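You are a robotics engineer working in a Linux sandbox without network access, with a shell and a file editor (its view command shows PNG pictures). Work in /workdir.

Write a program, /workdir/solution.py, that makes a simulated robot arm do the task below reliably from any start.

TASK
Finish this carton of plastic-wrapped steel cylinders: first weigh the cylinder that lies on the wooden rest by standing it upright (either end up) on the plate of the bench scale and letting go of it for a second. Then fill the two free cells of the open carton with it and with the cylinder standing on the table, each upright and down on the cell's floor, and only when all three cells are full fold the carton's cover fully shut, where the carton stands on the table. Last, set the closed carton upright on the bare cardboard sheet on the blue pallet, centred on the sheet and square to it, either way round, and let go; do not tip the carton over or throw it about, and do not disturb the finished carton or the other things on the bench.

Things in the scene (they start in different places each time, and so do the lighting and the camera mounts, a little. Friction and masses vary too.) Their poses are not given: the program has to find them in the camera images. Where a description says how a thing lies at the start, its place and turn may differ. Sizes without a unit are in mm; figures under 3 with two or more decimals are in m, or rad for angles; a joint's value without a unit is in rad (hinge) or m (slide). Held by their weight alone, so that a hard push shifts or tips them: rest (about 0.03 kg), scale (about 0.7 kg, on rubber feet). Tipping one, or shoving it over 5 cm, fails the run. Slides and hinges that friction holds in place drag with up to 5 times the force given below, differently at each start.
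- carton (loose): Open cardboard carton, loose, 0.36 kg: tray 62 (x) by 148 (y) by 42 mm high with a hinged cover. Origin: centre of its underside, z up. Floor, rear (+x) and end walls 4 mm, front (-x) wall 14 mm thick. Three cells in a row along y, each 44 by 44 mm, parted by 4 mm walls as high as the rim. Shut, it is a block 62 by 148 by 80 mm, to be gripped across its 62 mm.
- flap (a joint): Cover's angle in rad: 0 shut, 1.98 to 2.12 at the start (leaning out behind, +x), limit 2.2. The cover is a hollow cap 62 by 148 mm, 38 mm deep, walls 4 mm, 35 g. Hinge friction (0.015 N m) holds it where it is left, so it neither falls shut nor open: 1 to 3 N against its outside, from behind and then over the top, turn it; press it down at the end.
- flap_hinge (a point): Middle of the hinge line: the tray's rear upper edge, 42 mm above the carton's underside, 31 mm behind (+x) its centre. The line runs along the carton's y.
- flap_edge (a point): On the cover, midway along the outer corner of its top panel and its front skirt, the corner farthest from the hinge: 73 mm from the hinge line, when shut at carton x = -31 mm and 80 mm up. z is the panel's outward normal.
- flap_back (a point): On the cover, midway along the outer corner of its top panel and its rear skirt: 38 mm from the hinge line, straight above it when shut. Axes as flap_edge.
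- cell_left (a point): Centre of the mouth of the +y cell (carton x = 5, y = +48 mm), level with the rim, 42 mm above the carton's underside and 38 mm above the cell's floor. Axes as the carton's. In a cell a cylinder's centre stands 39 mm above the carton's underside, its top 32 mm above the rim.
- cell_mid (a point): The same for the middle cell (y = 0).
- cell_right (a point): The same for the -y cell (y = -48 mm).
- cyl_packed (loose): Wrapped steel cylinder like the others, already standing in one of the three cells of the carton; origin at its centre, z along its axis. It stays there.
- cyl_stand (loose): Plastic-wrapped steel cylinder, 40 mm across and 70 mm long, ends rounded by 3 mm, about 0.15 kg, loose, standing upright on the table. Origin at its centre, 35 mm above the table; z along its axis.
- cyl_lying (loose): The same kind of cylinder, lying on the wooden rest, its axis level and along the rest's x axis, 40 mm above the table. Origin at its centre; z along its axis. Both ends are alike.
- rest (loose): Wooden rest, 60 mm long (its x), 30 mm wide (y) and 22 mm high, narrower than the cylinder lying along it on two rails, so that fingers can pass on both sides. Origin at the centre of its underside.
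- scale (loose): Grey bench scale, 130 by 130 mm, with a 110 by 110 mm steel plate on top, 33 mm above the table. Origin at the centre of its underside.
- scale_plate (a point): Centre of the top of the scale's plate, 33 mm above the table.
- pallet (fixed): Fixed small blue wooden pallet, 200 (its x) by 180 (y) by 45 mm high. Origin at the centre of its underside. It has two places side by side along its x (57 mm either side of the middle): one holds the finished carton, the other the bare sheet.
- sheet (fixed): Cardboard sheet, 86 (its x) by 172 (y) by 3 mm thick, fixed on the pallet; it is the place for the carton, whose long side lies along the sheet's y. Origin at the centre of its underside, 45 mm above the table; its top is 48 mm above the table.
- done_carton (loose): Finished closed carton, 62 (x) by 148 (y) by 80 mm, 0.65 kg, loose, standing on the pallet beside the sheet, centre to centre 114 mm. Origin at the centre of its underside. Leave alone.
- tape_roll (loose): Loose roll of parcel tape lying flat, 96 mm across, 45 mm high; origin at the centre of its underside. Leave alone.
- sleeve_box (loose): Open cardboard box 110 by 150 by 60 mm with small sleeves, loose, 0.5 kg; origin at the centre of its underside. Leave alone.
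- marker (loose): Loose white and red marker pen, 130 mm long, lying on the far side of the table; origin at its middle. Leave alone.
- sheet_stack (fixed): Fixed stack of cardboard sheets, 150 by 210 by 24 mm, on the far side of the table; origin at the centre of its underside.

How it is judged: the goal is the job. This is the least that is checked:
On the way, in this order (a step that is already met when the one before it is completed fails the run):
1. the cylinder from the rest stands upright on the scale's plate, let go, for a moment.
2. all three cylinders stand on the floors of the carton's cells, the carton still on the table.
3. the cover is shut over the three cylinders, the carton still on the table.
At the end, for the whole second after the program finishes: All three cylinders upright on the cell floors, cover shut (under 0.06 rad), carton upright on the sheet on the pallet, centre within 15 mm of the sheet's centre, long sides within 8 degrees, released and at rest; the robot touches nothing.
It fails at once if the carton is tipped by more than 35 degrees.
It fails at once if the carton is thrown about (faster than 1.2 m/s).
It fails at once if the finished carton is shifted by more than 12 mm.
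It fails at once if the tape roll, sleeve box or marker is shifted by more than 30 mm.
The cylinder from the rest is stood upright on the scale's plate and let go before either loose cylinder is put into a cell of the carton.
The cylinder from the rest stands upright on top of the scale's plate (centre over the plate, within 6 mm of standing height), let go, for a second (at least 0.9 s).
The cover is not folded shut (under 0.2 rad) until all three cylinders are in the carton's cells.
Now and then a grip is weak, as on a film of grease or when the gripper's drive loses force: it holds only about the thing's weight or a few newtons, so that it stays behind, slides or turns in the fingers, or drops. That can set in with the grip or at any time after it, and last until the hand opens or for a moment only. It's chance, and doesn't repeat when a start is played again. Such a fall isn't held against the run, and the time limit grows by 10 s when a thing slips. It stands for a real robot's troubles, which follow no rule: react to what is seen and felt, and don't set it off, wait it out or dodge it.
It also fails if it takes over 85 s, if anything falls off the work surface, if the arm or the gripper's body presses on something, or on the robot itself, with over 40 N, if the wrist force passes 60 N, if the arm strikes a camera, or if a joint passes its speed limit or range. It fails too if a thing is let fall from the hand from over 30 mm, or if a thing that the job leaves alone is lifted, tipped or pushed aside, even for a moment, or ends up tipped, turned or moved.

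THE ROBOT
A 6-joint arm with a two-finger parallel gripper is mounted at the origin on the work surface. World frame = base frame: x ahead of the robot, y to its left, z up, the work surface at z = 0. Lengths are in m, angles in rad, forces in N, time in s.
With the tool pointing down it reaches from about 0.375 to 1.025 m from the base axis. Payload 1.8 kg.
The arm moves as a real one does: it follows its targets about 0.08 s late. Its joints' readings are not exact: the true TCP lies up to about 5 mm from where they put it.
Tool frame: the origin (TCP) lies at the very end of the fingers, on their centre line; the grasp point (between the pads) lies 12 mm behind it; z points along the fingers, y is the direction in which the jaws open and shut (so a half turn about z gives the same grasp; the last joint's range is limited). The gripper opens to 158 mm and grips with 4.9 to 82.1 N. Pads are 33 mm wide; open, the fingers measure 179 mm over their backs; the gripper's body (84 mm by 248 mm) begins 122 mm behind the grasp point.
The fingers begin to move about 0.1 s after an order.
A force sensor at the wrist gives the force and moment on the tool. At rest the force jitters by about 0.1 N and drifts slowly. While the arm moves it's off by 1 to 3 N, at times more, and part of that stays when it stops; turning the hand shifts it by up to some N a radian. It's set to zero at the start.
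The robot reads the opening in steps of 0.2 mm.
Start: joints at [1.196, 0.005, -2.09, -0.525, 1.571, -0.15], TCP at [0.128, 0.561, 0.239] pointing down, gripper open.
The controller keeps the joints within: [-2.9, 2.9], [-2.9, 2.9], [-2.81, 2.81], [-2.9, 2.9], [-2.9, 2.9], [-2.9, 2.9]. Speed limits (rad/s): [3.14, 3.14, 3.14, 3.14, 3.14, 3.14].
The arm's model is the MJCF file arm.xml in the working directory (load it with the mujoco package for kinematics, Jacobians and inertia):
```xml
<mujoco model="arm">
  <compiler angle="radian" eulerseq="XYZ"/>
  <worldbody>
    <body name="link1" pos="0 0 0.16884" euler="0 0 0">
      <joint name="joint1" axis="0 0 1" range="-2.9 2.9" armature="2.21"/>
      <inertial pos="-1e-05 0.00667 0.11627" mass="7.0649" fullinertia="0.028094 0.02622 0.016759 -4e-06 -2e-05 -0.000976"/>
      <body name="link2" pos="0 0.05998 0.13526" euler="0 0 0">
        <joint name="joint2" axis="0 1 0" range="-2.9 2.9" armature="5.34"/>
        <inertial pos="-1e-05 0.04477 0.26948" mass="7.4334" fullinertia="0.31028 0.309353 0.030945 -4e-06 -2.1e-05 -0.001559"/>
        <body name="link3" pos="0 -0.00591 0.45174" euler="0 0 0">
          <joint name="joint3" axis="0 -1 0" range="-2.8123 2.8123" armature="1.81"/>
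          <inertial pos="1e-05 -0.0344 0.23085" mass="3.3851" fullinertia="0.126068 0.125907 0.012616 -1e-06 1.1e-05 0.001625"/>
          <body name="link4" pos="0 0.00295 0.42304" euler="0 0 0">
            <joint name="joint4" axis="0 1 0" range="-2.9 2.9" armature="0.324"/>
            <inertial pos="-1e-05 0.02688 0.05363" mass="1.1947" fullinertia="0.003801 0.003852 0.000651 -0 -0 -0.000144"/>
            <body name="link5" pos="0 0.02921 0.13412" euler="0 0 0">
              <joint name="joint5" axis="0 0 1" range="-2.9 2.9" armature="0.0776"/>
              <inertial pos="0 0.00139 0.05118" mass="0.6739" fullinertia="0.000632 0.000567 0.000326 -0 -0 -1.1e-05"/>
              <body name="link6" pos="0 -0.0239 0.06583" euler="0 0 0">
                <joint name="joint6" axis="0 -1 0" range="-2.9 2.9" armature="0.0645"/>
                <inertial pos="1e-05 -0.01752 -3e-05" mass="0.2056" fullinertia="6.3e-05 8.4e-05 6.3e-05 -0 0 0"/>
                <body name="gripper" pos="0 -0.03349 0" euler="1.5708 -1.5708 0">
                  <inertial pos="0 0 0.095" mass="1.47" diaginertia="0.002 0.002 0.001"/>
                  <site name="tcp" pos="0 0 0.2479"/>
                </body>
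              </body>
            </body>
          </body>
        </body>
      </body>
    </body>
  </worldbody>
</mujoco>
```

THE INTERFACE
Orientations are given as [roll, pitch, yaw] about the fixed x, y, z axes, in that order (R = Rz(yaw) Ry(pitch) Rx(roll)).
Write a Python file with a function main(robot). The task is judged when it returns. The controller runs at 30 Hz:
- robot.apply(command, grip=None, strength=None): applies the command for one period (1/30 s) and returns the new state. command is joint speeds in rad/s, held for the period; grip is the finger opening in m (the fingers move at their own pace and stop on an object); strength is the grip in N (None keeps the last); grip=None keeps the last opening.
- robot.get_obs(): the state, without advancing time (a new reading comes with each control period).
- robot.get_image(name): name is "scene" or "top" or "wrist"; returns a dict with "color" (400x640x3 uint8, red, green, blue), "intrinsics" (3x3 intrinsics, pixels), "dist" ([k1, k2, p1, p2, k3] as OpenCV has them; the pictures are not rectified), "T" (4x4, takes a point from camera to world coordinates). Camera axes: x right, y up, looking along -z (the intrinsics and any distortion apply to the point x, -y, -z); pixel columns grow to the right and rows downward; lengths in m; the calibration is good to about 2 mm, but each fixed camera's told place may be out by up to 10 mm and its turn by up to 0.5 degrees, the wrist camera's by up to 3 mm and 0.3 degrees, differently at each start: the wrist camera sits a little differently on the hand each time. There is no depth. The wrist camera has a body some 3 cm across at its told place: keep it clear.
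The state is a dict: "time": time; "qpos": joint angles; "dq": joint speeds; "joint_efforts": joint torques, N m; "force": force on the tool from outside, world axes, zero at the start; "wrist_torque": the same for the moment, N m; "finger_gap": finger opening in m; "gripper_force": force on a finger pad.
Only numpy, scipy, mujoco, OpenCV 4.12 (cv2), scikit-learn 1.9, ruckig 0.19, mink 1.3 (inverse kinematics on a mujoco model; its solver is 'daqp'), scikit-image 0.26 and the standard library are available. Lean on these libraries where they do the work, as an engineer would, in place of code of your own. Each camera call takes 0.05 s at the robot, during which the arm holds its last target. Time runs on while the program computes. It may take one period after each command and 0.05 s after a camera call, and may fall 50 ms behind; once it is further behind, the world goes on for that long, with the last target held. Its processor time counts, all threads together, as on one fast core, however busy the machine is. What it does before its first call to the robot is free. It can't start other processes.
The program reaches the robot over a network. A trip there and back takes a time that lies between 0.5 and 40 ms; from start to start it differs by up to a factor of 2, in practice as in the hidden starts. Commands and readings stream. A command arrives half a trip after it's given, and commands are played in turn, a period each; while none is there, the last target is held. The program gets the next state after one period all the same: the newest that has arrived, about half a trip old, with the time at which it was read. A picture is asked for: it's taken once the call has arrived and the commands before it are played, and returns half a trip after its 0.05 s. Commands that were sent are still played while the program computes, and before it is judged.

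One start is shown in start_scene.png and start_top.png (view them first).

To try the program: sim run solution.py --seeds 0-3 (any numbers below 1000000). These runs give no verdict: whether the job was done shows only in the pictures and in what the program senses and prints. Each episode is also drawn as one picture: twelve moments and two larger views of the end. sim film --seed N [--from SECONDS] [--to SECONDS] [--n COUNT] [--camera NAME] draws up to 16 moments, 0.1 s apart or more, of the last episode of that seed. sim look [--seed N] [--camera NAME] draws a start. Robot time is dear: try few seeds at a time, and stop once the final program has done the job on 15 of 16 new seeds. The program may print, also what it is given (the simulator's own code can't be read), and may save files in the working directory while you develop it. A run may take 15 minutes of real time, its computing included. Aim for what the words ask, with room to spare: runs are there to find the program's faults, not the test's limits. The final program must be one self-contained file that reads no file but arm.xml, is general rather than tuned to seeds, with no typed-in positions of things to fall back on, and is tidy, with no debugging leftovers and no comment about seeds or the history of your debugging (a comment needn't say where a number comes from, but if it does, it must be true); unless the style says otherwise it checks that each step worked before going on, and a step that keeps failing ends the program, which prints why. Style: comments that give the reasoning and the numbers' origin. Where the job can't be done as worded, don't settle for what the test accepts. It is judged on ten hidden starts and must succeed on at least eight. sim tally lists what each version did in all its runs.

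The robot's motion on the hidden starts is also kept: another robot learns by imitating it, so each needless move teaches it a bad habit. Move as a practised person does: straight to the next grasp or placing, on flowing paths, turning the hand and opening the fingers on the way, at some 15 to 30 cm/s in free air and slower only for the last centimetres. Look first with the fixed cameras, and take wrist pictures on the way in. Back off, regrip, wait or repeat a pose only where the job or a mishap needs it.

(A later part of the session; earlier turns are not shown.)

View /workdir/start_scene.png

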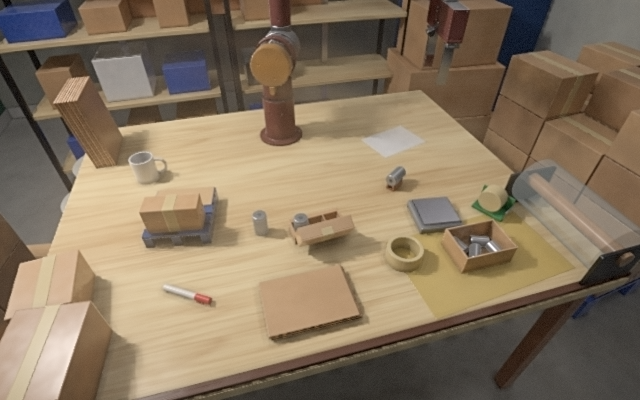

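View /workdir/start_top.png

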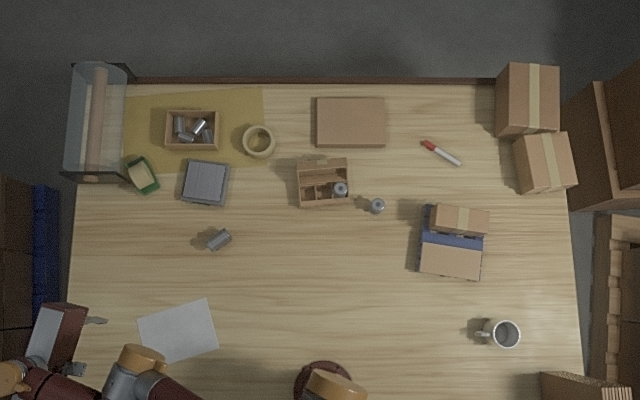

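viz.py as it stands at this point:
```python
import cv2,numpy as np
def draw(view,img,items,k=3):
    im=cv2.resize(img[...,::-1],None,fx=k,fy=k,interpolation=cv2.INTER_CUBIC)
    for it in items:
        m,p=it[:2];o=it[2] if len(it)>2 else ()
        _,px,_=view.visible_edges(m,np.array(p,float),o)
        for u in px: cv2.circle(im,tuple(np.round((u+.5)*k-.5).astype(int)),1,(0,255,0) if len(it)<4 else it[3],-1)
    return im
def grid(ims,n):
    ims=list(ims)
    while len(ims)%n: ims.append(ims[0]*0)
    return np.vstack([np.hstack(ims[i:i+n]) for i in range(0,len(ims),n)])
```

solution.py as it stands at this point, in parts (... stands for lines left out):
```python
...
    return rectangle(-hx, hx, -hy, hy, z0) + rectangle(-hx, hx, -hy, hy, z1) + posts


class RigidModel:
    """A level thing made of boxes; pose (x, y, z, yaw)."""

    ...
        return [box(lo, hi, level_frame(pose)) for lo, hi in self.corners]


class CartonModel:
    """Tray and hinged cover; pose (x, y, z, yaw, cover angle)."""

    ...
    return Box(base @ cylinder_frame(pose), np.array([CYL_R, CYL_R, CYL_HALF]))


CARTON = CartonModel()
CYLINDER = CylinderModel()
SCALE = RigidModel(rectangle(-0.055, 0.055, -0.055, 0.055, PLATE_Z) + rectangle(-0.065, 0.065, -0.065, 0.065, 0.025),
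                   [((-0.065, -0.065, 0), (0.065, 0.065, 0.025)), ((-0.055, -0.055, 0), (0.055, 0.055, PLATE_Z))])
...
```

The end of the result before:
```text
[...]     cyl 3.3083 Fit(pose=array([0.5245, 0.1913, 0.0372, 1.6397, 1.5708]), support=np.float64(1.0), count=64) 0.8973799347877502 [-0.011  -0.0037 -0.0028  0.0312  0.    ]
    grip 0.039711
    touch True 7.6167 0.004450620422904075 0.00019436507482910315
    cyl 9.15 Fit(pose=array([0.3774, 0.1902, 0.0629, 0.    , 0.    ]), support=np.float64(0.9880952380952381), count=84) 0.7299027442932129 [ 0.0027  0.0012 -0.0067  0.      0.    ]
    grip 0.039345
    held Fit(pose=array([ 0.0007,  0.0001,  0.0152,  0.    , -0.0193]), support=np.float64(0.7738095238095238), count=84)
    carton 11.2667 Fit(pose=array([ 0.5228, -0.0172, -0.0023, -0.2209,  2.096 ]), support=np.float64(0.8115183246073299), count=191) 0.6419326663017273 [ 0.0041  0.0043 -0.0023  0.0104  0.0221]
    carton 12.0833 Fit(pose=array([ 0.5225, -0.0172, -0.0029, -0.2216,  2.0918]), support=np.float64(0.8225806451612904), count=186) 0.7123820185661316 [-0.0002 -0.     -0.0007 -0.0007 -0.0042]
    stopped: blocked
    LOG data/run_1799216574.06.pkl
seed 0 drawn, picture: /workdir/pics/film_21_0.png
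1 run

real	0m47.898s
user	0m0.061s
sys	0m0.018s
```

```bash
cd /workdir; cat > show.py <<'E'
import pickle,glob,sys
from solution import *
import solution as S
from viz import *
f=sys.argv[1] if len(sys.argv)>1 and sys.argv[1]!='-' else sorted(glob.glob('data/run*'))[-1]
L=pickle.load(open(f,'rb'));ims=[]
sel=[int(a) for a in sys.argv[2:]]
for i,(n,k,s) in enumerate(L['shots']):
  if (sel and i not in sel) or (not sel and i<2): continue
  fs=[x for x in L['fits'] if x['idx']==i and x['name']!='RigidModel']
  v=View(s,fs[0]['T'],[Box(*b) for b in fs[0]['screens']],fs[0]['size'][1]) if fs else View(s)
  it=[({'CartonModel':CARTON,'SCALE':SCALE,'PALLET':PALLET}.get(x['name']) or CylinderModel(x['base']),x['pose'],[Box(*b) for b in x['others']]) for x in fs]
  k2=3 if sel and len(sel)<=4 else 2
  im=draw(v,s['color'],it,k2)
  im=im[:330*k2,150*k2:480*k2].copy() if n=='wrist' else cv2.resize(im[70*k2:,150*k2:480*k2],(330*k2,330*k2))
  t=L['states'][max(k-1,0)][2]['time']
  cv2.putText(im,f'{i} {n} t={t:.1f}',(5,22),0,.7,(255,255,255),2);ims.append(im)
cv2.imwrite('m.png',grid(ims,2 if sel and len(sel)<=4 else 3))
E
python show.py
cat > trace.py <<'E'
import pickle,glob,sys
from solution import *
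np.set_printoptions(precision=1,suppress=True,linewidth=200,floatmode='fixed')
f=sys.argv[1] if sys.argv[1]!='-' else sorted(glob.glob('data/run*'))[-1]
L=pickle.load(open(f,'rb'));a,b=float(sys.argv[2]),float(sys.argv[3]);st=int(sys.argv[4]) if len(sys.argv)>4 else 1
m=mujoco.MjModel.from_xml_path('arm.xml');d=mujoco.MjData(m)
def fk(q):
  d.qpos[:]=q;mujoco.mj_kinematics(m,d);return d.site_xpos[0]*1000
q=L['states'][0][2]['qpos'].copy()
for i,(c,g,o) in enumerate(L['states']):
  q+=c*DT
  if a<=o['time']<=b and i%st==0: print(f"{o['time']:.2f}",fk(o['qpos']),fk(q)-fk(o['qpos']),'F',o['force'],'M',o['wrist_torque']*100,f"gap {o['finger_gap']*1000:.1f} {g} gf {o['gripper_force']:.1f}")
E
python trace.py - 0 14 2
```

View /workdir/m.png

View /workdir/pics/film_21_0.png

```text
0.14 [127.2 558.3 234.2] [ 0.0 -0.0 -0.0] F [ 0.3  0.0 -0.0] M [-0.9  0.5  0.5] gap 157.9 0.075 gf 0.0
0.21 [127.3 558.3 234.3] [ 0.5 -0.4 -0.2] F [0.2 0.0 0.1] M [-0.5 -3.0 -0.2] gap 157.9 0.075 gf 0.0
0.28 [127.3 558.6 234.4] [ 2.6 -2.3 -1.1] F [ 0.0 -0.7 -1.1] M [-3.6  1.7  1.2] gap 147.7 0.075 gf 0.0
0.34 [129.0 560.1 236.3] [ 5.3 -7.0 -4.6] F [-1.9  2.5  1.0] M [13.8 15.4  1.6] gap 130.1 0.075 gf 0.0
0.41 [134.2 558.4 237.1] [  6.8 -10.1  -7.8] F [-1.4  1.0  2.1] M [8.5 3.7 0.6] gap 110.7 0.075 gf 0.0
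0.47 [140.7 553.1 234.5] [  9.2 -11.1  -8.3] F [ 0.5  0.3 -0.1] M [1.9 7.5 0.6] gap 91.0 0.075 gf 0.0
0.54 [149.3 546.4 231.0] [ 10.6 -11.5  -8.3] F [-0.6  0.5 -2.3] M [-7.4  4.4 -0.2] gap 78.9 0.075 gf 0.0
0.61 [159.0 539.3 227.6] [ 11.3 -11.9  -8.6] F [-1.1  0.6  0.4] M [-10.3   4.2   0.3] gap 75.9 0.075 gf 0.0
0.68 [169.4 531.7 223.9] [ 11.2 -11.7  -8.6] F [-1.5  0.5  0.9] M [-15.7   3.6  -1.2] gap 75.2 0.075 gf 0.0
0.74 [180.0 524.1 220.3] [ 11.1 -11.6  -8.6] F [-1.7 -1.3 -0.1] M [-19.1   5.1  -1.0] gap 75.0 0.075 gf 0.0
0.81 [190.5 516.7 216.8] [ 11.0 -11.7  -8.8] F [-0.8 -0.9 -0.2] M [-21.1   8.5  -1.0] gap 75.0 0.075 gf 0.0
0.88 [201.1 509.2 213.4] [ 10.8 -11.8  -8.9] F [ 0.9 -0.9 -0.8] M [-21.8  11.1  -0.3] gap 75.0 0.075 gf 0.0
0.94 [211.6 501.8 209.8] [ 10.8 -11.9  -9.0] F [ 0.3 -2.2 -0.9] M [-24.4  14.9  -1.1] gap 75.0 0.075 gf 0.0
1.01 [222.1 494.2 206.5] [ 10.7 -11.9  -9.3] F [ 2.4  0.0 -0.9] M [-24.4  18.9  -2.0] gap 75.0 0.075 gf 0.0
1.07 [232.8 486.8 204.5] [ 10.6 -12.2 -10.9] F [1.1 0.3 0.5] M [-32.1  23.3  -1.8] gap 75.0 0.075 gf 0.0
1.14 [243.7 480.2 202.7] [ 10.1 -13.2 -12.8] F [1.8 0.3 1.4] M [-22.2  24.5  -1.6] gap 75.0 0.075 gf 0.0
1.21 [254.4 472.4 199.3] [  9.9 -13.2 -13.0] F [ 3.1  0.4 -0.1] M [-28.9  28.4  -3.6] gap 75.0 0.075 gf 0.0
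1.27 [264.7 464.8 195.5] [ 10.1 -13.2 -12.8] F [ 0.5 -1.5  0.4] M [-27.3  36.2  -3.3] gap 75.0 0.075 gf 0.0
1.34 [275.4 457.2 192.0] [  9.9 -13.4 -12.9] F [ 0.9 -0.6 -1.6] M [-26.0  37.2  -3.9] gap 75.0 0.075 gf 0.0
1.41 [285.9 449.6 188.4] [  9.8 -13.6 -12.9] F [ 1.3 -0.1 -0.3] M [-22.1  42.5  -3.4] gap 75.0 0.075 gf 0.0
1.48 [296.5 441.9 184.8] [  9.7 -13.8 -12.8] F [ 1.8 -1.4  1.1] M [-21.0  46.7  -4.9] gap 75.0 0.075 gf 0.0
1.54 [307.0 434.2 181.1] [  9.7 -14.0 -12.7] F [ 1.1 -0.4  0.6] M [-17.2  50.6  -4.6] gap 75.0 0.075 gf 0.0
1.61 [317.5 426.5 177.4] [  9.6 -14.2 -12.6] F [1.7 0.1 2.0] M [-15.5  53.4  -4.9] gap 75.0 0.075 gf 0.0
1.68 [327.9 418.8 173.7] [  9.5 -14.4 -12.5] F [ 1.4 -2.8  0.9] M [-7.8 54.9 -4.4] gap 75.0 0.075 gf 0.0
1.74 [337.7 410.0 169.1] [ 10.0 -13.6 -11.5] F [ 2.4 -1.4  2.0] M [-2.3 50.2 -5.2] gap 75.0 0.075 gf 0.0
1.81 [346.3 400.2 163.0] [ 11.8 -11.8  -9.0] F [ 0.5 -2.1 -1.6] M [-6.7 71.7 -9.2] gap 75.0 0.075 gf 0.0
1.88 [356.8 392.5 159.6] [ 11.6 -12.1  -9.1] F [ 1.7 -3.3  0.2] M [-0.4 70.5 -7.9] gap 75.0 0.075 gf 0.0
1.94 [368.5 386.1 158.1] [ 10.1 -13.8 -11.2] F [ 3.6 -2.7  1.2] M [11.9 59.7 -4.8] gap 75.0 0.075 gf 0.0
2.01 [379.0 378.4 154.5] [  9.9 -14.1 -11.2] F [ 2.4 -3.6  1.4] M [16.2 66.3 -4.9] gap 75.0 0.075 gf 0.0
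2.08 [388.8 370.1 150.2] [ 10.2 -14.0 -10.5] F [ 1.2 -3.2  0.3] M [20.3 69.8 -6.6] gap 75.0 0.075 gf 0.0
2.14 [399.1 362.2 146.5] [ 10.1 -14.1 -10.3] F [-0.1 -1.8  1.5] M [27.2 68.9 -6.9] gap 75.0 0.075 gf 0.0
2.21 [409.3 354.2 142.8] [  9.9 -14.2 -10.1] F [-1.3 -3.5  1.3] M [35.0 68.2 -7.1] gap 75.0 0.075 gf 0.0
2.27 [419.4 346.2 139.0] [  9.9 -14.3  -9.8] F [ 2.4 -2.3  1.9] M [40.5 66.2 -7.8] gap 75.0 0.075 gf 0.0
2.34 [429.5 338.2 135.2] [  9.8 -14.4  -9.6] F [ 1.6 -2.1  1.1] M [47.2 64.0 -6.9] gap 75.0 0.075 gf 0.0
2.41 [439.5 330.2 131.4] [  9.6 -14.5  -9.3] F [ 2.0 -3.4  0.7] M [53.6 62.2 -6.8] gap 75.0 0.075 gf 0.0
2.48 [449.6 322.2 127.7] [  9.5 -14.5  -9.1] F [-0.4 -2.8  1.0] M [60.3 59.5 -7.9] gap 75.0 0.075 gf 0.0
2.54 [459.5 314.2 123.9] [  9.4 -14.6  -8.8] F [-1.9 -4.0  1.6] M [67.2 54.9 -7.1] gap 75.0 0.075 gf 0.0
2.61 [469.5 306.2 120.1] [  9.3 -14.6  -8.6] F [ 0.1 -4.1  0.6] M [72.7 50.2 -7.3] gap 75.0 0.075 gf 0.0
2.67 [479.4 298.2 116.4] [  9.1 -14.6  -8.3] F [ 0.8 -3.2  0.6] M [78.1 45.5 -7.4] gap 75.0 0.075 gf 0.0
2.74 [489.2 290.2 112.6] [  9.0 -14.7  -8.1] F [ 1.0 -1.8 -0.9] M [84.1 41.1 -7.7] gap 75.0 0.075 gf 0.0
2.81 [499.1 282.3 108.8] [  8.8 -14.6  -7.8] F [ 0.6 -3.7  0.8] M [89.1 33.6 -7.4] gap 75.0 0.075 gf 0.0
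2.88 [508.9 274.4 105.1] [  7.9 -14.1  -7.3] F [ 0.7 -4.6  1.2] M [95.4 26.0 -4.0] gap 75.0 0.075 gf 0.0
2.94 [518.7 266.7 101.9] [  5.4 -12.3  -6.7] F [ 2.2 -2.7  0.7] M [98.8 13.8 -1.9] gap 75.0 0.075 gf 0.0
3.01 [527.4 259.7  99.4] [ 1.9 -9.6 -6.1] F [-0.2 -6.3  1.6] M [97.9  1.4  3.5] gap 75.0 0.075 gf 0.0
3.08 [533.1 255.0  97.1] [-0.9 -7.3 -5.0] F [ 1.7 -3.1  1.9] M [100.4  -2.4   5.5] gap 75.0 0.075 gf 0.0
3.14 [536.3 252.0  95.5] [-2.9 -5.3 -3.8] F [ 1.3 -4.2  1.0] M [102.1  -5.0   3.2] gap 75.0 0.075 gf 0.0
3.21 [537.2 250.5  94.9] [-3.6 -3.9 -3.2] F [ 0.6 -4.5  1.0] M [102.9  -2.8   2.3] gap 75.0 0.075 gf 0.0
3.27 [536.4 250.0  94.7] [-2.8 -3.4 -3.0] F [-0.1 -3.9  1.6] M [103.3   5.3  -5.4] gap 75.0 0.075 gf 0.0
3.39 [535.8 249.6  94.5] [-2.2 -3.1 -2.9] F [-0.3 -4.1  1.7] M [102.9   5.1  -5.0] gap 75.0 0.075 gf 0.0
3.46 [535.7 249.6  94.5] [-2.4 -3.8 -3.6] F [-0.3 -3.6  1.7] M [104.0   5.0  -4.6] gap 75.0 0.075 gf 0.0
3.52 [535.7 249.4  94.5] [-3.3 -6.5 -6.4] F [-0.1 -2.9  1.3] M [108.3   6.9  -6.1] gap 75.0 0.075 gf 0.0
3.59 [536.4 247.3  93.4] [ -5.5  -9.3 -10.1] F [ 0.1 -2.3  3.0] M [100.5   0.1   0.4] gap 75.0 0.075 gf 0.0
3.66 [535.2 242.4  88.8] [ -5.7  -9.9 -10.9] F [-0.3 -3.6  1.3] M [104.9   0.3  -0.4] gap 75.0 0.075 gf 0.0
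3.73 [532.3 236.0  82.8] [ -4.1  -9.0 -10.4] F [-2.0 -4.4  1.3] M [104.6  11.5 -10.4] gap 75.0 0.075 gf 0.0
3.79 [531.0 230.3  77.3] [ -3.8  -9.0 -10.5] F [-0.3 -4.5  1.8] M [103.6   7.5  -6.8] gap 75.0 0.075 gf 0.0
3.86 [530.3 224.7  72.1] [ -4.0  -9.0 -10.8] F [ 0.1 -3.8  1.6] M [103.4   6.0  -5.2] gap 75.0 0.075 gf 0.0
3.92 [529.5 219.1  66.5] [ -4.0  -9.1 -10.8] F [-0.7 -3.4  0.9] M [103.3   6.9  -5.7] gap 75.0 0.075 gf 0.0
3.99 [528.9 213.5  60.9] [ -3.8  -9.1 -10.8] F [-0.4 -2.7  2.1] M [104.2   8.7  -6.4] gap 75.0 0.075 gf 0.0
4.06 [528.5 207.8  55.3] [ -3.7  -9.2 -10.8] F [-0.0 -4.2  2.6] M [103.8   8.1  -4.7] gap 75.0 0.075 gf 0.0
4.12 [528.4 202.2  49.7] [ -3.7  -9.2 -10.9] F [-0.1 -5.2  1.1] M [103.3   8.3  -5.5] gap 75.0 0.075 gf 0.0
4.19 [528.4 196.6  44.1] [ -3.6  -8.9 -10.5] F [ 0.5 -5.0  1.6] M [104.2   8.3  -5.5] gap 75.0 0.075 gf 0.0
4.26 [528.3 191.1  38.6] [-3.3 -6.9 -8.6] F [ 0.4 -5.2  1.9] M [103.5   6.8  -4.8] gap 75.0 0.075 gf 0.0
4.33 [528.0 186.8  34.3] [-2.9 -3.8 -5.5] F [-0.8 -4.8  0.4] M [104.4   8.9  -5.4] gap 75.0 0.075 gf 0.0
4.39 [527.9 185.0  32.5] [-2.8 -2.1 -3.8] F [-0.7 -4.5  0.4] M [105.4   9.3  -7.5] gap 75.0 0.075 gf 0.0
4.46 [528.6 185.3  32.7] [-3.5 -2.4 -4.0] F [ 0.1 -3.6  1.0] M [104.2   9.6  -5.8] gap 75.0 0.0 gf 0.0
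4.53 [529.4 185.6  33.2] [-4.3 -2.7 -4.5] F [ 0.2 -3.1  1.8] M [103.1   5.1  -2.5] gap 71.6 0.0 gf 0.0
4.59 [529.2 185.2  33.0] [-4.1 -2.3 -4.3] F [ 0.4 -4.0  1.1] M [102.0   5.8  -2.8] gap 56.4 0.0 gf 0.0
4.66 [528.4 185.0  32.6] [-3.3 -2.1 -3.9] F [ 0.7 -4.9  1.4] M [110.7   1.5   3.8] gap 39.7 0.0 gf 25.0
4.72 [528.3 184.9  32.5] [-3.2 -2.0 -3.8] F [ 0.1 -3.8  0.7] M [119.3   7.4  -2.2] gap 39.7 0.0 gf 25.0
4.79 [528.3 184.8  32.5] [-3.2 -1.9 -3.5] F [ 0.1 -3.8  0.9] M [115.0   0.6   3.4] gap 39.7 0.0 gf 25.0
4.86 [528.2 184.8  32.5] [-3.1 -1.9 -1.1] F [-0.2 -3.7  0.9] M [117.8   5.8  -2.8] gap 39.7 0.0 gf 25.0
4.92 [528.1 184.7  32.6] [-3.0 -1.8  5.2] F [ 1.2 -3.4 -0.7] M [141.1  -5.4   9.9] gap 39.7 0.0 gf 25.0
4.99 [525.6 183.5  36.0] [-0.6 -0.6 12.6] F [ 0.7 -4.7 -2.7] M [150.5  16.2  -8.9] gap 39.7 0.0 gf 25.0
5.06 [524.5 183.0  46.0] [ 0.6 -0.1 17.8] F [-0.2 -4.6 -3.1] M [153.2  11.1  -4.9] gap 39.7 0.0 gf 25.0
5.12 [523.5 182.2  60.6] [ 1.2  0.7 21.8] F [-2.8 -4.4 -2.7] M [142.2  11.6  -5.8] gap 39.7 0.0 gf 25.0
5.19 [522.8 182.0  78.3] [-0.5  1.2 22.6] F [-0.8 -6.2 -3.1] M [145.8  10.6  -3.8] gap 39.7 0.0 gf 25.0
5.26 [523.3 184.9  98.3] [-6.8 -1.1 16.1] F [ 2.7 -1.9 -0.5] M [166.8  -8.8  14.1] gap 39.7 0.0 gf 25.0
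5.33 [521.3 186.7 116.4] [-12.7  -2.2   3.3] F [ 1.2 -2.5  2.1] M [98.9 -5.7  8.3] gap 39.7 0.0 gf 25.0
5.39 [514.0 187.6 124.2] [-13.8  -2.3  -4.4] F [-0.1 -1.4  2.0] M [93.3  1.6  3.0] gap 39.7 0.0 gf 25.0
5.46 [503.3 186.8 123.9] [-11.6  -0.7  -4.6] F [-1.3 -4.4  1.4] M [84.0 13.3 -5.4] gap 39.7 0.0 gf 25.0
5.53 [492.5 186.1 121.5] [-9.3  0.8 -2.6] F [-1.1 -4.9  0.4] M [71.5 23.1 -8.9] gap 39.7 0.0 gf 25.0
5.59 [483.7 186.4 120.9] [-9.0  1.4 -2.3] F [-1.8 -3.1  0.2] M [56.3 18.2 -7.2] gap 39.7 0.0 gf 25.0
5.66 [475.8 186.9 121.1] [-9.7  1.8 -2.7] F [ 0.8 -3.6  0.2] M [35.6  9.0 -5.3] gap 39.7 0.0 gf 25.0
5.72 [467.3 187.5 121.0] [-9.9  2.1 -2.7] F [ 1.3 -5.6  0.6] M [19.7  8.2 -5.3] gap 39.7 0.0 gf 25.0
5.79 [458.6 187.9 120.7] [-9.9  2.6 -2.4] F [ 0.6 -6.1  0.1] M [ 0.7  7.0 -5.1] gap 39.7 0.0 gf 25.0
5.86 [450.0 188.4 120.5] [-9.9  3.0 -2.2] F [ 0.1 -5.3 -1.2] M [-18.2   1.3  -4.8] gap 39.7 0.0 gf 25.0
5.92 [442.6 189.0 121.2] [-11.3   3.2  -2.7] F [ 1.0 -4.3  0.5] M [-35.3   1.5  -3.3] gap 39.7 0.0 gf 25.0
5.99 [435.7 189.6 122.4] [-13.2   3.4  -3.7] F [ 2.5 -3.1  0.0] M [-49.2 -12.2  -5.2] gap 39.7 0.0 gf 25.0
6.06 [426.7 189.9 122.0] [-13.0   4.0  -3.0] F [ 1.3 -4.0 -1.6] M [-69.9 -13.1  -3.9] gap 39.7 0.0 gf 25.0
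6.12 [417.2 190.1 121.4] [-12.3   4.5  -1.9] F [-0.2 -3.6 -1.9] M [-88.3 -16.5  -1.1] gap 39.7 0.0 gf 25.0
6.19 [408.2 190.5 121.4] [-12.2   4.8  -1.3] F [ 0.4 -5.3 -1.3] M [-102.0  -31.1   -3.6] gap 39.7 0.0 gf 25.0
6.26 [397.2 191.1 120.1] [-10.1   4.8  -0.5] F [-1.4 -5.6 -1.2] M [-116.5  -38.6   -2.3] gap 39.7 0.0 gf 25.0
6.33 [386.0 191.3 118.6] [-6.8  5.0 -3.6] F [-3.7 -6.2 -0.9] M [-141.8  -14.2   20.6] gap 39.7 0.0 gf 25.0
6.39 [381.2 192.0 116.4] [ -7.3   4.6 -10.7] F [ 0.7 -4.2 -0.9] M [-118.8  -46.0   -4.9] gap 39.7 0.0 gf 25.0
6.46 [376.9 190.9 107.5] [ -4.9   5.9 -11.6] F [ 1.0 -5.9 -3.9] M [-158.9  -58.3    0.2] gap 39.7 0.0 gf 25.0
6.53 [371.4 191.4  96.7] [ 0.1  5.4 -7.1] F [-2.0 -5.5 -6.0] M [-169.7  -53.5   10.9] gap 39.7 0.0 gf 25.0
6.59 [370.0 191.8  89.9] [ 1.5  5.0 -2.9] F [-1.1 -4.4 -6.7] M [-176.8  -56.6   11.9] gap 39.7 0.0 gf 25.0
6.66 [373.0 193.4  88.8] [-1.5  3.5 -2.1] F [ 1.9 -2.8 -3.8] M [-150.7  -64.9   -6.0] gap 39.7 0.0 gf 25.0
6.72 [374.6 193.8  89.0] [-3.1  3.0 -2.3] F [ 1.4 -3.8 -2.7] M [-154.1  -63.6   -5.5] gap 39.7 0.0 gf 25.0
6.79 [374.5 194.5  89.1] [-3.0  2.3 -2.4] F [-0.0 -3.1 -3.4] M [-148.9  -54.8    0.4] gap 39.7 0.0 gf 25.0
6.92 [375.0 195.1  89.3] [-3.5  1.7 -2.9] F [ 0.0 -3.2 -2.6] M [-149.7  -59.1   -3.2] gap 39.7 0.0 gf 25.0
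6.98 [375.0 195.3  88.7] [-3.5  1.5 -4.8] F [-0.5 -3.2 -2.7] M [-151.0  -50.3    6.5] gap 39.7 0.0 gf 25.0
7.05 [376.6 195.4  87.1] [-5.1  1.4 -8.5] F [ 0.7 -4.0 -1.1] M [-140.9  -55.6   -2.8] gap 39.7 0.0 gf 25.0
7.12 [377.2 195.4  82.2] [ -5.7   1.4 -10.2] F [ 0.7 -2.7 -1.1] M [-143.5  -60.6   -6.9] gap 39.7 0.0 gf 25.0
7.18 [375.7 195.5  74.8] [-4.2  1.4 -8.5] F [-0.4 -2.8 -2.7] M [-156.5  -58.1    0.4] gap 39.7 0.0 gf 25.0
7.25 [374.3 195.7  68.3] [-2.8  1.2 -5.4] F [-0.2 -2.9 -5.2] M [-162.6  -59.7    0.1] gap 39.7 0.0 gf 25.0
7.32 [373.9 195.7  64.4] [-2.4  1.1 -3.0] F [ 0.4 -3.3 -4.2] M [-164.0  -58.9    1.6] gap 39.7 0.0 gf 25.0
7.38 [374.4 195.8  62.9] [-2.9  1.0 -2.5] F [ 0.2 -3.6 -3.4] M [-157.5  -57.6    1.8] gap 39.7 0.0 gf 25.0
7.45 [375.4 195.9  62.4] [-3.9  1.0 -3.0] F [ 0.6 -3.1 -3.0] M [-153.3  -58.7   -2.5] gap 39.7 0.0 gf 25.0
7.52 [375.7 195.8  61.7] [-4.2  1.0 -3.3] F [ 0.8 -3.5 -3.0] M [-153.4  -60.2   -2.4] gap 39.7 0.0 gf 25.0
7.58 [375.9 196.3  61.2] [-4.4  0.5 -3.8] F [ 0.6 -3.8 -0.0] M [-99.5 -24.4   7.7] gap 39.7 0.0 gf 25.0
7.65 [376.8 197.0  61.1] [-5.3 -0.2  0.1] F [ 0.1 -3.9  3.9] M [-35.7   9.1  11.0] gap 39.7 0.07 gf 25.0
7.72 [376.2 196.2  61.2] [-4.6  0.6 -0.1] F [ 0.6 -3.0 -2.4] M [-130.0  -49.4   -3.0] gap 39.7 0.07 gf 25.0
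7.78 [375.8 196.8  62.4] [-4.3  0.0 -1.2] F [ 1.1 -1.6 -1.4] M [-112.3  -47.7   -7.2] gap 49.8 0.07 gf 0.0
7.85 [375.0 196.2  62.1] [-3.5  0.6 -0.9] F [ 0.6 -4.1 -1.6] M [-133.8  -46.7    2.3] gap 64.2 0.07 gf 0.0
7.92 [374.5 196.2  62.1] [-2.9  0.6 -0.7] F [-0.1 -1.4 -1.6] M [-122.0  -45.2   -0.1] gap 68.6 0.07 gf 0.0
7.98 [374.6 194.2  62.2] [-2.9  2.3 -0.1] F [ 0.3 -5.7 -2.8] M [-146.4  -52.9   -0.8] gap 69.7 0.07 gf 0.0
8.05 [374.4 193.8  62.9] [-2.6  2.2  0.2] F [ 0.2 -3.2 -3.2] M [-128.3  -47.3    0.4] gap 69.9 0.07 gf 0.0
8.12 [374.9 193.3  64.1] [-2.8  2.3  0.1] F [ 0.1 -3.8 -1.3] M [-125.4  -45.2   -1.5] gap 69.9 0.07 gf 0.0
8.18 [375.1 193.2  65.7] [-2.9  2.0 -0.4] F [ 0.2 -2.9 -1.1] M [-109.5  -40.1   -2.8] gap 69.9 0.07 gf 0.0
8.25 [375.2 192.9  67.0] [-2.7  1.9 -0.5] F [ 0.7 -4.6 -1.2] M [-107.7  -36.2   -0.5] gap 70.1 0.07 gf 0.0
8.32 [375.3 192.6  68.3] [-2.6  1.7 -0.7] F [ 0.2 -4.2 -0.9] M [-98.9 -33.7  -2.4] gap 70.1 0.07 gf 0.0
8.38 [375.4 192.3  69.5] [-2.6  1.5 -0.8] F [-0.1 -4.2 -0.3] M [-93.2 -32.0  -1.6] gap 70.1 0.07 gf 0.0
8.45 [375.6 191.9  70.8] [-2.5  1.4 -0.8] F [-0.5 -4.0 -0.5] M [-85.8 -29.8  -2.2] gap 70.1 0.07 gf 0.0
8.52 [375.7 191.6  72.1] [-2.4  1.2 -0.9] F [-0.1 -3.1 -1.0] M [-79.0 -26.3  -2.9] gap 70.1 0.07 gf 0.0
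8.58 [375.9 191.2  73.4] [-2.4  1.1 -0.9] F [ 0.6 -3.8 -1.7] M [-72.6 -22.4  -2.4] gap 70.1 0.07 gf 0.0
8.65 [376.0 190.9  74.7] [-2.3  0.9 -0.9] F [ 0.5 -6.0 -1.8] M [-63.7 -20.3  -2.6] gap 70.1 0.07 gf 0.0
8.72 [376.2 190.5  76.0] [-2.2  0.7 -0.9] F [ 0.8 -4.4  0.6] M [-58.4 -16.4  -4.2] gap 70.1 0.07 gf 0.0
8.78 [376.3 190.1  77.3] [-2.1  0.6 -0.9] F [ 2.2 -3.9 -0.6] M [-49.8 -14.3  -3.8] gap 70.1 0.07 gf 0.0
8.85 [376.5 189.8  78.7] [-2.1  0.4 -0.9] F [-0.3 -3.7 -1.3] M [-42.8 -10.2  -4.1] gap 70.1 0.07 gf 0.0
8.92 [376.6 189.5  80.0] [-2.0  0.2 -0.9] F [ 0.0 -4.1  0.4] M [-35.1  -7.8  -2.3] gap 70.1 0.07 gf 0.0
8.98 [376.5 189.5  81.3] [-1.8 -0.3 -1.2] F [ 0.2 -4.0  1.0] M [-23.0  -5.7  -4.0] gap 70.1 0.07 gf 0.0
9.05 [375.8 189.7  82.1] [-1.0 -0.6 -1.5] F [-0.6 -3.9  0.1] M [-14.0   2.9  -3.7] gap 70.1 0.07 gf 0.0
9.12 [375.3 189.6  82.4] [-0.5 -0.6 -1.8] F [-0.3 -3.7 -0.2] M [-11.0   4.3  -4.3] gap 70.1 0.07 gf 0.0
9.23 [376.3 189.0  83.2] [-1.5  0.1 -2.6] F [ 0.5 -4.0 -0.1] M [-17.6  -1.4  -3.7] gap 70.1 0.0 gf 0.0
9.30 [376.5 188.8  83.3] [-1.7  0.2 -2.7] F [ 0.6 -4.3 -0.1] M [-18.9  -0.3  -4.4] gap 70.1 0.0 gf 0.0
9.37 [376.7 188.9  83.5] [-1.9  0.1 -2.9] F [ 1.0 -4.2 -0.2] M [-18.2  -2.7  -3.2] gap 59.8 0.0 gf 0.0
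9.43 [376.8 189.0  83.6] [-2.0  0.0 -3.0] F [ 0.9 -4.2 -0.0] M [-17.4  -1.9  -4.7] gap 42.3 0.0 gf 0.0
9.50 [376.8 189.1  83.7] [-2.0 -0.1 -3.0] F [ 0.4 -4.1 -0.1] M [-18.1  -2.5  -3.9] gap 39.3 0.0 gf 25.0
9.57 [376.8 189.2  83.7] [-2.0 -0.2 -3.0] F [ 0.9 -4.2 -0.3] M [-21.4  -4.3  -3.9] gap 39.3 0.0 gf 25.0
9.63 [376.7 189.3  83.7] [-1.9 -0.2 -1.9] F [ 0.9 -4.3 -0.5] M [-22.5  -1.8  -4.3] gap 39.3 0.0 gf 25.0
9.70 [376.8 189.5  84.0] [-2.0 -0.5  2.0] F [ 0.8 -3.7 -2.9] M [-9.6 -2.7 -5.1] gap 39.3 0.0 gf 25.0
9.77 [376.4 189.1  87.2] [-1.6 -0.0  7.4] F [ 0.5 -4.2 -3.3] M [-26.2  -0.8  -5.0] gap 39.3 0.0 gf 25.0
9.83 [375.6 189.2  94.7] [-0.9 -0.2 13.0] F [ 0.5 -3.4 -3.4] M [-12.1   0.8  -3.3] gap 39.3 0.0 gf 25.0
9.90 [375.3 188.9 106.9] [-0.5 -0.1 17.9] F [-0.8 -3.4 -4.5] M [-21.1   0.2  -4.7] gap 39.3 0.0 gf 25.0
9.97 [375.5 189.2 123.8] [ 1.9 -3.1 19.9] F [-2.6 -3.0 -4.7] M [-20.7   7.9  -4.2] gap 39.3 0.0 gf 25.0
10.03 [377.9 189.4 143.6] [  7.0 -11.0  15.6] F [-1.4  1.9 -3.3] M [24.1 37.4 -2.9] gap 39.3 0.0 gf 25.0
10.10 [387.1 183.4 161.9] [  9.1 -16.5   4.8] F [ 0.0 -2.8  1.1] M [-1.1 23.1 -3.3] gap 39.3 0.0 gf 25.0
10.17 [400.1 173.3 172.9] [  8.3 -18.9  -4.9] F [-0.3 -0.5  1.6] M [-1.6 -6.2 -3.5] gap 39.3 0.0 gf 25.0
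10.23 [411.6 160.1 175.6] [  9.0 -18.3  -7.6] F [-2.4 -3.1  0.6] M [-33.2   1.7  -5.0] gap 39.3 0.0 gf 25.0
10.30 [421.6 147.3 173.9] [ 11.2 -18.1  -5.9] F [ 0.6 -4.6 -0.6] M [-9.7  1.0 -4.3] gap 39.3 0.0 gf 25.0
10.37 [431.3 134.0 171.5] [ 13.7 -17.4  -3.5] F [ 0.2 -6.2 -3.8] M [-21.5  10.1  -5.1] gap 39.3 0.0 gf 25.0
10.43 [442.8 121.6 170.8] [ 14.4 -17.6  -2.8] F [ 0.5 -3.5 -1.8] M [-17.3   8.6  -5.0] gap 39.3 0.0 gf 25.0
10.50 [455.6 109.0 171.2] [ 13.7 -17.6  -3.2] F [ 0.6 -5.2  0.2] M [-18.6   1.5  -4.1] gap 39.3 0.0 gf 25.0
10.57 [468.1  96.5 171.3] [ 13.5 -17.7  -3.4] F [-0.1 -5.3 -1.2] M [-17.9   2.6  -4.6] gap 39.3 0.0 gf 25.0
10.63 [480.3  84.0 171.2] [ 13.5 -17.7  -3.2] F [ 1.5 -6.8 -1.6] M [-18.6   3.5  -4.0] gap 39.3 0.0 gf 25.0
10.70 [492.5  71.5 171.1] [ 13.5 -17.9  -3.2] F [ 1.6 -5.6  0.5] M [-16.7   4.5  -5.3] gap 39.3 0.0 gf 25.0
10.77 [505.0  59.0 171.1] [ 12.8 -17.6  -5.3] F [-2.3 -5.8 -0.4] M [-19.0   7.8  -4.7] gap 39.3 0.0 gf 25.0
10.83 [518.1  46.8 170.2] [  9.4 -15.3 -11.0] F [-0.8 -6.0 -1.2] M [-22.9  -1.2  -3.6] gap 39.3 0.0 gf 25.0
10.90 [529.6  36.1 165.5] [  3.1 -10.1 -16.2] F [ 2.9 -7.3  0.4] M [-39.2 -21.3  -6.0] gap 39.3 0.0 gf 25.0
10.97 [535.0  29.6 155.5] [ -0.7  -5.3 -14.7] F [ 2.0 -5.9 -1.4] M [-43.2 -23.3  -6.1] gap 39.3 0.0 gf 25.0
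11.03 [535.8  28.1 145.3] [-1.3 -4.0 -9.0] F [ 0.0 -5.6 -4.1] M [-19.8   4.9  -5.1] gap 39.3 0.0 gf 25.0
11.10 [537.2  27.4 141.1] [-2.6 -3.3 -6.0] F [-0.6 -5.5 -3.2] M [-21.5   5.2  -2.9] gap 39.3 0.0 gf 25.0
11.17 [538.0  27.1 140.1] [-3.4 -3.0 -5.1] F [-1.4 -3.9 -2.5] M [-15.3   4.7  -4.0] gap 39.3 0.0 gf 25.0
11.23 [538.6  26.4 140.6] [-3.9 -2.3 -5.6] F [-1.1 -3.8 -1.5] M [-18.6   9.3  -4.4] gap 39.3 0.0 gf 25.0
11.35 [538.5  25.2 140.4] [-3.9 -1.1 -5.5] F [-1.3 -4.6 -1.8] M [-19.1  10.2  -4.7] gap 39.3 0.0 gf 25.0
11.42 [538.1  24.8 140.1] [-3.3 -0.5 -6.2] F [-1.2 -4.8 -2.3] M [-16.7  11.9  -3.7] gap 39.3 0.0 gf 25.0
11.48 [538.9  24.4 139.7] [-3.6  0.6 -9.8] F [-1.2 -4.4 -1.5] M [-19.3  12.4  -3.8] gap 39.3 0.0 gf 25.0
11.55 [540.5  24.5 136.8] [ -4.3   1.7 -13.7] F [-0.7 -3.9  0.2] M [-12.9   5.1  -4.4] gap 39.3 0.0 gf 25.0
11.62 [541.0  24.2 129.6] [ -4.0   3.3 -14.4] F [-1.1 -5.3 -0.3] M [-19.8   1.6  -4.2] gap 39.3 0.0 gf 25.0
11.68 [540.5  24.3 120.2] [ -2.8   4.1 -12.9] F [-0.9 -5.6 -0.6] M [-16.4   9.9  -3.9] gap 39.3 0.0 gf 25.0
11.75 [540.8  24.3 111.6] [ -2.6   4.7 -11.8] F [-0.4 -5.7 -1.7] M [-16.1   7.1  -4.9] gap 39.3 0.0 gf 25.0
11.82 [541.3  24.1 104.0] [-3.0  5.1 -9.3] F [-1.1 -5.3 -1.8] M [-20.2   0.0  -4.7] gap 39.3 0.0 gf 25.0
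11.88 [540.6  24.2  97.8] [-2.3  4.9 -4.9] F [-1.0 -5.6 -3.9] M [-23.3   4.1  -5.1] gap 39.3 0.0 gf 25.0
11.95 [540.1  25.1  95.2] [-1.7  4.1 -2.4] F [-0.3 -4.6 -3.7] M [-16.3  10.8  -3.8] gap 39.3 0.0 gf 25.0
12.02 [541.3  25.9  96.1] [-2.9  3.3 -3.3] F [-0.8 -4.8 -2.3] M [-16.8   7.5  -4.8] gap 39.3 0.0 gf 25.0
12.08 [542.1  26.6  96.7] [-3.8  2.5 -4.0] F [ 0.3 -4.2 -0.9] M [-16.0  -6.4  -4.3] gap 39.3 0.0 gf 25.0
12.21 [541.5  27.9  96.3] [-3.2  1.2 -3.8] F [-0.8 -4.5 -1.4] M [-15.2   6.6  -2.8] gap 39.3 0.0 gf 25.0
12.28 [542.0  28.2  96.7] [-3.7  1.0 -6.0] F [-0.7 -4.2 -1.5] M [-17.9   5.5  -4.5] gap 39.3 0.0 gf 25.0
12.34 [542.5  28.6  96.3] [-4.1  0.6 -7.5] F [-0.8 -3.8 -1.0] M [-15.5   8.1  -4.5] gap 39.3 0.0 gf 25.0
12.41 [542.8  28.6  94.6] [-4.5  0.6 -7.9] F [-1.2 -3.9 -1.4] M [-19.4   2.0  -3.2] gap 39.3 0.0 gf 25.0
12.47 [542.1  28.7  91.9] [-3.8  0.5 -7.1] F [-1.4 -3.7 -1.1] M [-16.5   7.2  -5.0] gap 39.3 0.0 gf 25.0
12.54 [542.7  28.9  90.4] [-4.4  0.3 -7.7] F [-4.8 -3.1  7.3] M [  1.2 122.8  -4.7] gap 39.3 0.0 gf 25.0
```

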